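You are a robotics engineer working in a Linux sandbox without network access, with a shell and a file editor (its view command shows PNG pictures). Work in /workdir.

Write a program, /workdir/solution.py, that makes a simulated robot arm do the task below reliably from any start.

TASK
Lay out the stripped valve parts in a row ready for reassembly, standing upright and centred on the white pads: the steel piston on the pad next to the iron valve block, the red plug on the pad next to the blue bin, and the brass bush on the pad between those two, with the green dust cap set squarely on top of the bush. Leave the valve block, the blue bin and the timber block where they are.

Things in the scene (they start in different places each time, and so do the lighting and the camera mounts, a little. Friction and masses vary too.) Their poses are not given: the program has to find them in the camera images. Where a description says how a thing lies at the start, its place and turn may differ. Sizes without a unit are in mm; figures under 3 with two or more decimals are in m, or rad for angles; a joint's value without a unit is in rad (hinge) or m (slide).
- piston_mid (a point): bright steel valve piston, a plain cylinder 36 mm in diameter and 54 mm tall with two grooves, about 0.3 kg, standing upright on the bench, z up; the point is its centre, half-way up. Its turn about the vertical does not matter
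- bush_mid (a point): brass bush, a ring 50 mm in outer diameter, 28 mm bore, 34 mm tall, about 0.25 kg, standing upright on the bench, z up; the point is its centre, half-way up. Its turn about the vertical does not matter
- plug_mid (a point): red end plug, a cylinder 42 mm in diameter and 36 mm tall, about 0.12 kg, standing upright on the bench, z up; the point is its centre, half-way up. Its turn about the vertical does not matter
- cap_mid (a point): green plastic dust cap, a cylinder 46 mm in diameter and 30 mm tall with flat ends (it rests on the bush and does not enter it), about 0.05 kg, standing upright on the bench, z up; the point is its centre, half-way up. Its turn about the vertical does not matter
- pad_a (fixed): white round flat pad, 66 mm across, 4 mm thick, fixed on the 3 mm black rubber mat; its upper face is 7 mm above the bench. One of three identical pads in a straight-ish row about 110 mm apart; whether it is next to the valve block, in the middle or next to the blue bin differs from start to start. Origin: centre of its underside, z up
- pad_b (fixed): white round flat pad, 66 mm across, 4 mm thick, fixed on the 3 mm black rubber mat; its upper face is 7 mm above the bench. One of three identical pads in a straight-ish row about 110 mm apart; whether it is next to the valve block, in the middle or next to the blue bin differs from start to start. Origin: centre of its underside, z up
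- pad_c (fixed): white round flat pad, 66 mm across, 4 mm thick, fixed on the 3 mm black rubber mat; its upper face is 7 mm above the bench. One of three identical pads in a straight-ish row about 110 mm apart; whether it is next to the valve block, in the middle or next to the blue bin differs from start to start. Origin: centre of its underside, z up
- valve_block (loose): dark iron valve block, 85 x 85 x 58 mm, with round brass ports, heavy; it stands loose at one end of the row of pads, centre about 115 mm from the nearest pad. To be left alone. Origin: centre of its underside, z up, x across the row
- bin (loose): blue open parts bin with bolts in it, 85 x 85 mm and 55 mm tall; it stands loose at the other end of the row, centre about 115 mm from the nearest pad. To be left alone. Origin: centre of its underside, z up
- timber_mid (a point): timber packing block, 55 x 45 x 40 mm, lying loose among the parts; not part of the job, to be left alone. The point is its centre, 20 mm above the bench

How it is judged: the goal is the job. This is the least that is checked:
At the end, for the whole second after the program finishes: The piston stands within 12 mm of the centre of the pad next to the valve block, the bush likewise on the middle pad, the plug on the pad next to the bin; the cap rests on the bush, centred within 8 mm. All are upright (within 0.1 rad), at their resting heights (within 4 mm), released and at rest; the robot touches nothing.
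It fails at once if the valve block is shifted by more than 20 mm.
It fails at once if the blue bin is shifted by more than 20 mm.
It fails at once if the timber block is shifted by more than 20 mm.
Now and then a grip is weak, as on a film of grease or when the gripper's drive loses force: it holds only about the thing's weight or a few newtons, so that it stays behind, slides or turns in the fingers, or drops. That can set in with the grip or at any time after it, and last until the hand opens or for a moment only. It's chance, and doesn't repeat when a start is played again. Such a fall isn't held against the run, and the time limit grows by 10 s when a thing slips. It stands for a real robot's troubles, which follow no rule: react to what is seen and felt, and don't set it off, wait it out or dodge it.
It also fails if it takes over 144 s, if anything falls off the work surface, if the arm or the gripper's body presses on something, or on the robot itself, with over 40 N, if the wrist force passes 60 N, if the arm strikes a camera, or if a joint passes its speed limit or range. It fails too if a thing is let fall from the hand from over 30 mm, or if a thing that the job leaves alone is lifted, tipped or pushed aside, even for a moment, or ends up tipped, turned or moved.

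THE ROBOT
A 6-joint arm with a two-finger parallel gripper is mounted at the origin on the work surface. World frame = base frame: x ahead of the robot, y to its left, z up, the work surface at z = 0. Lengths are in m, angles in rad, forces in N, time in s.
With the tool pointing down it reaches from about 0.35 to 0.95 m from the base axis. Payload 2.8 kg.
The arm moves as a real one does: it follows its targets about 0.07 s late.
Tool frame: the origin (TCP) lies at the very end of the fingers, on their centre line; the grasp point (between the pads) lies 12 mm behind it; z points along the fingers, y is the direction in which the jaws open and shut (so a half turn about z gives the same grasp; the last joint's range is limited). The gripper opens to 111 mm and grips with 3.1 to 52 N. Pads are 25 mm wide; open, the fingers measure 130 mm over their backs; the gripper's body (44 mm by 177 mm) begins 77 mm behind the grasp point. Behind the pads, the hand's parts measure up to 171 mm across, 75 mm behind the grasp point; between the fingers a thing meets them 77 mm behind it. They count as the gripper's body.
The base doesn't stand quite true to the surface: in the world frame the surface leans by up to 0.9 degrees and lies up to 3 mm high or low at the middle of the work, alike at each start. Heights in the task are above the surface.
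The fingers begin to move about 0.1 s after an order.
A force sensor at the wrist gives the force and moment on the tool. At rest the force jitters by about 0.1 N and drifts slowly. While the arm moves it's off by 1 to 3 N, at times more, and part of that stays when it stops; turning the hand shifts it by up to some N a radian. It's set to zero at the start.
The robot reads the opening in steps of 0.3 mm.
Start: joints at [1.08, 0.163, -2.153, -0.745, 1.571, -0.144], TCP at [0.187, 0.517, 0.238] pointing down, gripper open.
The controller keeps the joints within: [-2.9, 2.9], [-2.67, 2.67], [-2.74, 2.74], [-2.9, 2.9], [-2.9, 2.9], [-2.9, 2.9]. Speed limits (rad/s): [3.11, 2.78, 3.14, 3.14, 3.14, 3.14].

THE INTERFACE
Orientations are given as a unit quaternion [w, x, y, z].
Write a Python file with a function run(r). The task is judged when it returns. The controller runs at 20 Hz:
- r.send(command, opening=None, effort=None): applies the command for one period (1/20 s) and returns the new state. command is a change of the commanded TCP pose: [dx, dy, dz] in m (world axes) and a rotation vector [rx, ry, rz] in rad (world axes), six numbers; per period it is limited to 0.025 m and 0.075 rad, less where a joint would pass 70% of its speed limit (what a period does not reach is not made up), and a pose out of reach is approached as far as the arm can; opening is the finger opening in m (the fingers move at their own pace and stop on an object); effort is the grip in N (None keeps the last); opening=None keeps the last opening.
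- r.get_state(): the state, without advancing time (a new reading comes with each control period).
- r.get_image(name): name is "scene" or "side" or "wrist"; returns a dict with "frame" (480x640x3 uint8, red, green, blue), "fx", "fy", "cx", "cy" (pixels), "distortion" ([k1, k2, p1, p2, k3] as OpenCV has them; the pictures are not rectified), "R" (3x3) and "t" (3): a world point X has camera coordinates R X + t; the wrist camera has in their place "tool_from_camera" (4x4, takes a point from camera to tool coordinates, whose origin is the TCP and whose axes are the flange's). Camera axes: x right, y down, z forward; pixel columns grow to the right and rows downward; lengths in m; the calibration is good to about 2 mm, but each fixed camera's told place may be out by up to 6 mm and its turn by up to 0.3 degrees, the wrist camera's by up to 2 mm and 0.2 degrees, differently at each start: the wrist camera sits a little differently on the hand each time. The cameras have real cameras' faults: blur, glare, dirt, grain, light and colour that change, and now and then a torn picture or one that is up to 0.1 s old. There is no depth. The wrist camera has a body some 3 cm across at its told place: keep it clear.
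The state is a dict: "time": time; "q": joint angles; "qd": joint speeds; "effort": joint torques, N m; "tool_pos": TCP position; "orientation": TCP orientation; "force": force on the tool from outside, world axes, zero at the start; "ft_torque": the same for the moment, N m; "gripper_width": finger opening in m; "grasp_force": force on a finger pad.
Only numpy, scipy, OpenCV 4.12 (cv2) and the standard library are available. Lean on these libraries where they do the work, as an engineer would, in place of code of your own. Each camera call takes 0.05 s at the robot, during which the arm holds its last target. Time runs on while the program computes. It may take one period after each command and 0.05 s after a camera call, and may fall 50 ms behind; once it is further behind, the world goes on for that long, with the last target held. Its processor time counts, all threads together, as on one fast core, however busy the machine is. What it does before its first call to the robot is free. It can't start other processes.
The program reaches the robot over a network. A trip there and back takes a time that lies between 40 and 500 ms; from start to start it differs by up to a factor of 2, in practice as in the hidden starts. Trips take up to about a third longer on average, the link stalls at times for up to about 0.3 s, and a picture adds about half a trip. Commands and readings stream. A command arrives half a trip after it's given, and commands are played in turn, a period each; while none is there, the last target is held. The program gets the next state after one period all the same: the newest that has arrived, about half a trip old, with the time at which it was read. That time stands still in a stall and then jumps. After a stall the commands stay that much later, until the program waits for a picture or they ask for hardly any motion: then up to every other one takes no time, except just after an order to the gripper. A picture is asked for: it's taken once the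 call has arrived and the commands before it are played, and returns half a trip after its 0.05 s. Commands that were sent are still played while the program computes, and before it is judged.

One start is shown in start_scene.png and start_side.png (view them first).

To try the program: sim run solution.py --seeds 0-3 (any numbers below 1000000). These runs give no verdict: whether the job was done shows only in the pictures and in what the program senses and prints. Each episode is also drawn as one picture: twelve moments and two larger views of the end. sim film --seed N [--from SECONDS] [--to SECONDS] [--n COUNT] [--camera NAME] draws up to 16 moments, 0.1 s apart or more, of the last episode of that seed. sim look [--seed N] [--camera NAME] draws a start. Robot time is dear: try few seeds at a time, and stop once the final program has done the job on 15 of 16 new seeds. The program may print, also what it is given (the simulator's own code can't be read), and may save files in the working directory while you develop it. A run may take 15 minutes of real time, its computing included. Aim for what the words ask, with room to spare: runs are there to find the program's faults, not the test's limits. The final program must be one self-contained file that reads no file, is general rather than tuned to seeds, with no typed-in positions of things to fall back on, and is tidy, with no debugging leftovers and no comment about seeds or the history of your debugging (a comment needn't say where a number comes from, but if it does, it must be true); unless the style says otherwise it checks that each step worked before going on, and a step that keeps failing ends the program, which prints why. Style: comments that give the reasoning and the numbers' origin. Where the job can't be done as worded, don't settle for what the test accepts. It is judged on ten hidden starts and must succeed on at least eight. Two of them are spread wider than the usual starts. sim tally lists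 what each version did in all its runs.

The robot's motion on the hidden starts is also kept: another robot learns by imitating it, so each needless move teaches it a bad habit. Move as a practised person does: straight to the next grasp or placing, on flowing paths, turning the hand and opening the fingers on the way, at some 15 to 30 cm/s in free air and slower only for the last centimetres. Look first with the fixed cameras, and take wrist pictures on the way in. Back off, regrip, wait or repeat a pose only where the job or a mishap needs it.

View /workdir/start_scene.png

View /workdir/start_side.png

```bash
cd /workdir; ls -la; sim --help; nproc; python3 -c "import cv2,scipy,numpy;print(cv2.__version__,scipy.__version__,numpy.__version__)"
```

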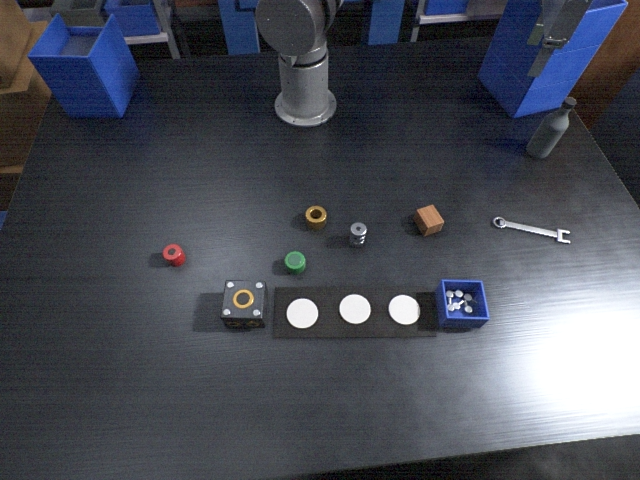

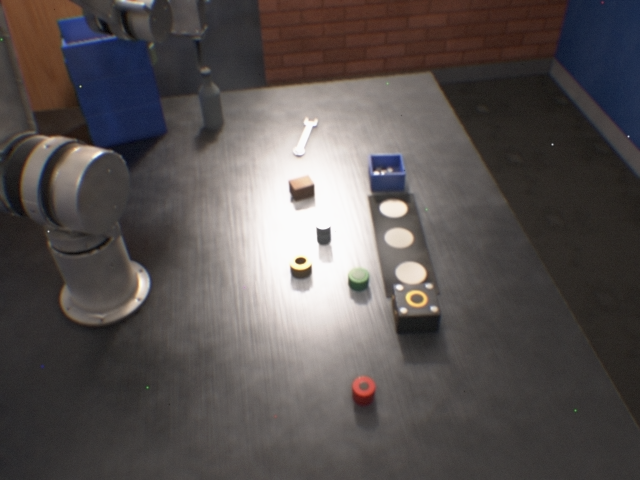

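```text
total 864
drwxr-xr-x  3 agent agent   4096 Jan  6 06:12 .
drwxr-xr-x 23 root  root    4096 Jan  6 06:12 ..
drwxr-xr-x  2 agent agent   4096 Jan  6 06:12 pics
-rw-r--r--  1 agent agent 496567 Jan  1  1970 start_scene.png
-rw-r--r--  1 agent agent 369298 Jan  1  1970 start_side.png
usage: sim [-h] {run,look,film,tally} ...

positional arguments:
  {run,look,film,tally}

options:
  -h, --help            show this help message and exit
4
4.12.0 1.16.1 2.3.5
```

```bash
cd /workdir; for c in run look film tally; do sim $c --help; done; ls pics; for s in 1 2 3 4 5 6; do sim look --seed $s; done; ls pics
```

```text
usage: sim run [-h] [--seeds SEEDS] [--film] program

positional arguments:
  program

options:
  -h, --help     show this help message and exit
  --seeds SEEDS
  --film
usage: sim look [-h] [--seed SEED] [--camera CAMERA]

options:
  -h, --help       show this help message and exit
  --seed SEED
  --camera CAMERA
usage: sim film [-h] [--seed SEED] [--from START] [--to STOP] [--n N]
                [--camera CAMERA]

options:
  -h, --help       show this help message and exit
  --seed SEED
  --from START
  --to STOP
  --n N
  --camera CAMERA
usage: sim tally [-h] [program]

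positional arguments:
  program

options:
  -h, --help  show this help message and exit
picture: /workdir/pics/look_1.png
picture: /workdir/pics/look_2.png
picture: /workdir/pics/look_3.png
picture: /workdir/pics/look_4.png
picture: /workdir/pics/look_5.png
picture: /workdir/pics/look_6.png
look_1.png
look_2.png
look_3.png
look_4.png
look_5.png
look_6.png
```

```bash
cd /workdir; python3 -c "
import cv2,numpy as np
ims=[cv2.imread(f'pics/look_{i}.png') for i in range(1,7)]
print(ims[0].shape)
cv2.imwrite('m.png',np.vstack([np.hstack(ims[:3]),np.hstack(ims[3:])]))"
```

View /workdir/m.png

```text
(480, 640, 3)
```

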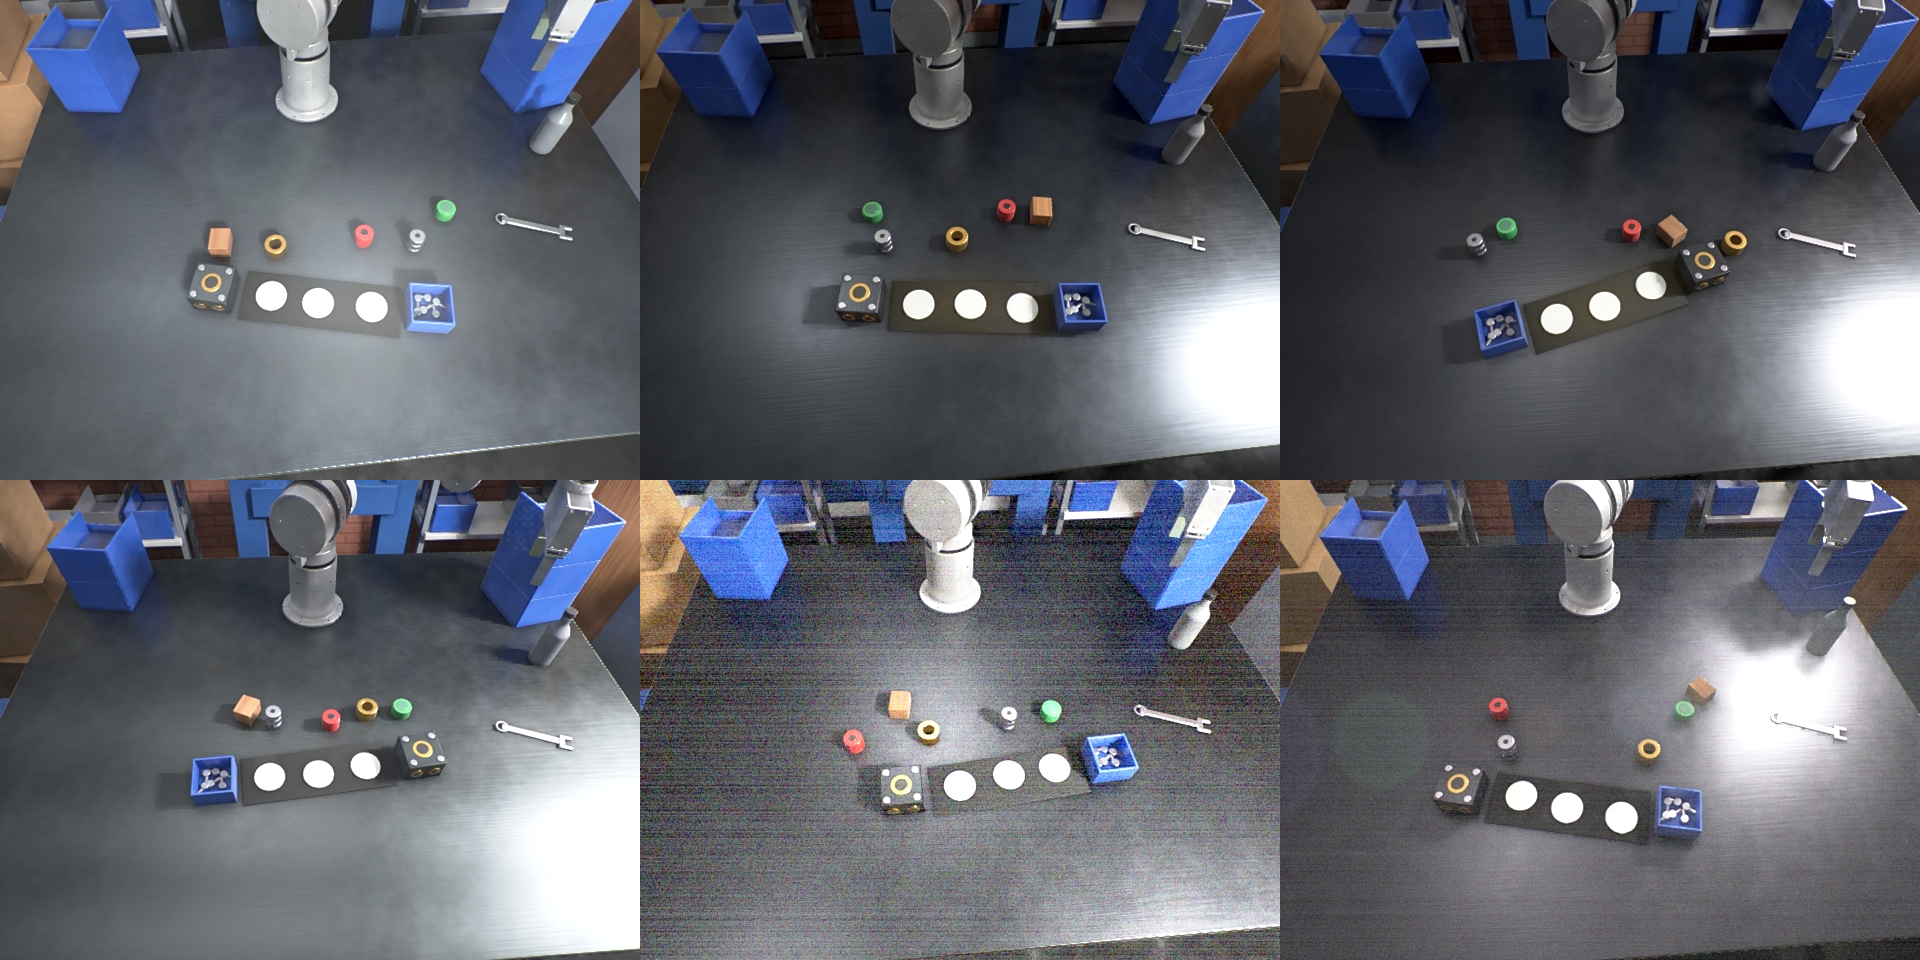

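```bash
cd /workdir; mkdir -p data; cat > probe.py <<'E'
import numpy as np, pickle, time, os
from scipy.spatial.transform import Rotation as Rot
def run(r):
    np.set_printoptions(precision=4,suppress=True,linewidth=160)
    log=[]
    s=r.get_state(); print(s)
    for n in ['scene','side','scene','side','wrist']:
        im=r.get_image(n); s=r.get_state(); log.append((n,im,s)); print(n,s['time'],{k:v for k,v in im.items() if k!='frame'} if len(log) in(1,2,5) else '')
    pickle.dump(log,open('data/p_%d.pkl'%(time.time()*1000),'wb'))
E
sim run probe.py --seeds 1
```

```text
seed 1: ran (2.39 s)
  peaks (forces smoothed over 0.04 s; joint_speed as a share of its limit): {'wrist_N': 0.02, 'joint_speed': 0.0}
  printed:
    {'time': 0.0, 'q': array([ 1.0796,  0.1631, -2.1538, -0.7445,  1.5708, -0.1444]), 'qd': array([-0.0002,  0.0001, -0.001 ,  0.0001,  0.0009,  0.0008]), 'effort': array([  0.2862, -22.5834,  22.4545,  -4.4048,   0.0483,   0.0377]), 'tool_pos': array([0.1867, 0.5168, 0.2378]), 'orientation': array([ 0.0004,  0.8185,  0.5745, -0.0007]), 'force': array([0., 0., 0.]), 'ft_torque': array([0.0063, 0.0042, 0.0024]), 'grasp_force': 0.0, 'gripper_width': 0.11092500000000001}
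    scene 0.1583 {'fx': 393.66, 'fy': 392.64, 'cx': 311.07, 'cy': 241.75, 'distortion': array([-0.0514,  0.0538, -0.0002,  0.0007, -0.0175]), 'R': array([[ 0.0958,  0.9952, -0.0215],
           [ 0.8642, -0.0939, -0.4943],
           [-0.494 ,  0.0288, -0.869 ]]), 't': array([-0.0146, -0.4292,  1.1656])}
    side 0.4 {'fx': 608.8, 'fy': 608.8, 'cx': 334.7, 'cy': 249.9, 'distortion': array([-0.0148,  0.    ,  0.    ,  0.    ,  0.    ]), 'R': array([[ 0.9867, -0.1626,  0.0044],
           [-0.1138, -0.7092, -0.6958],
           [ 0.1162,  0.686 , -0.7183]]), 't': array([-0.48  ,  0.0794,  1.3091])}
    scene 0.6 
    side 0.8333 
    wrist 1.0333 {'fx': 333.73333333333335, 'fy': 338.46666666666664, 'cx': 319.5, 'cy': 239.5, 'distortion': array([-0.0428, -0.001 ,  0.    ,  0.    ,  0.    ]), 'tool_from_camera': array([[ 0.0001, -0.9707, -0.2403,  0.0671],
           [ 1.    ,  0.0002, -0.0002, -0.0103],
           [ 0.0003, -0.2403,  0.9707, -0.163 ],
           [ 0.    ,  0.    ,  0.    ,  1.    ]])}
1 run
```

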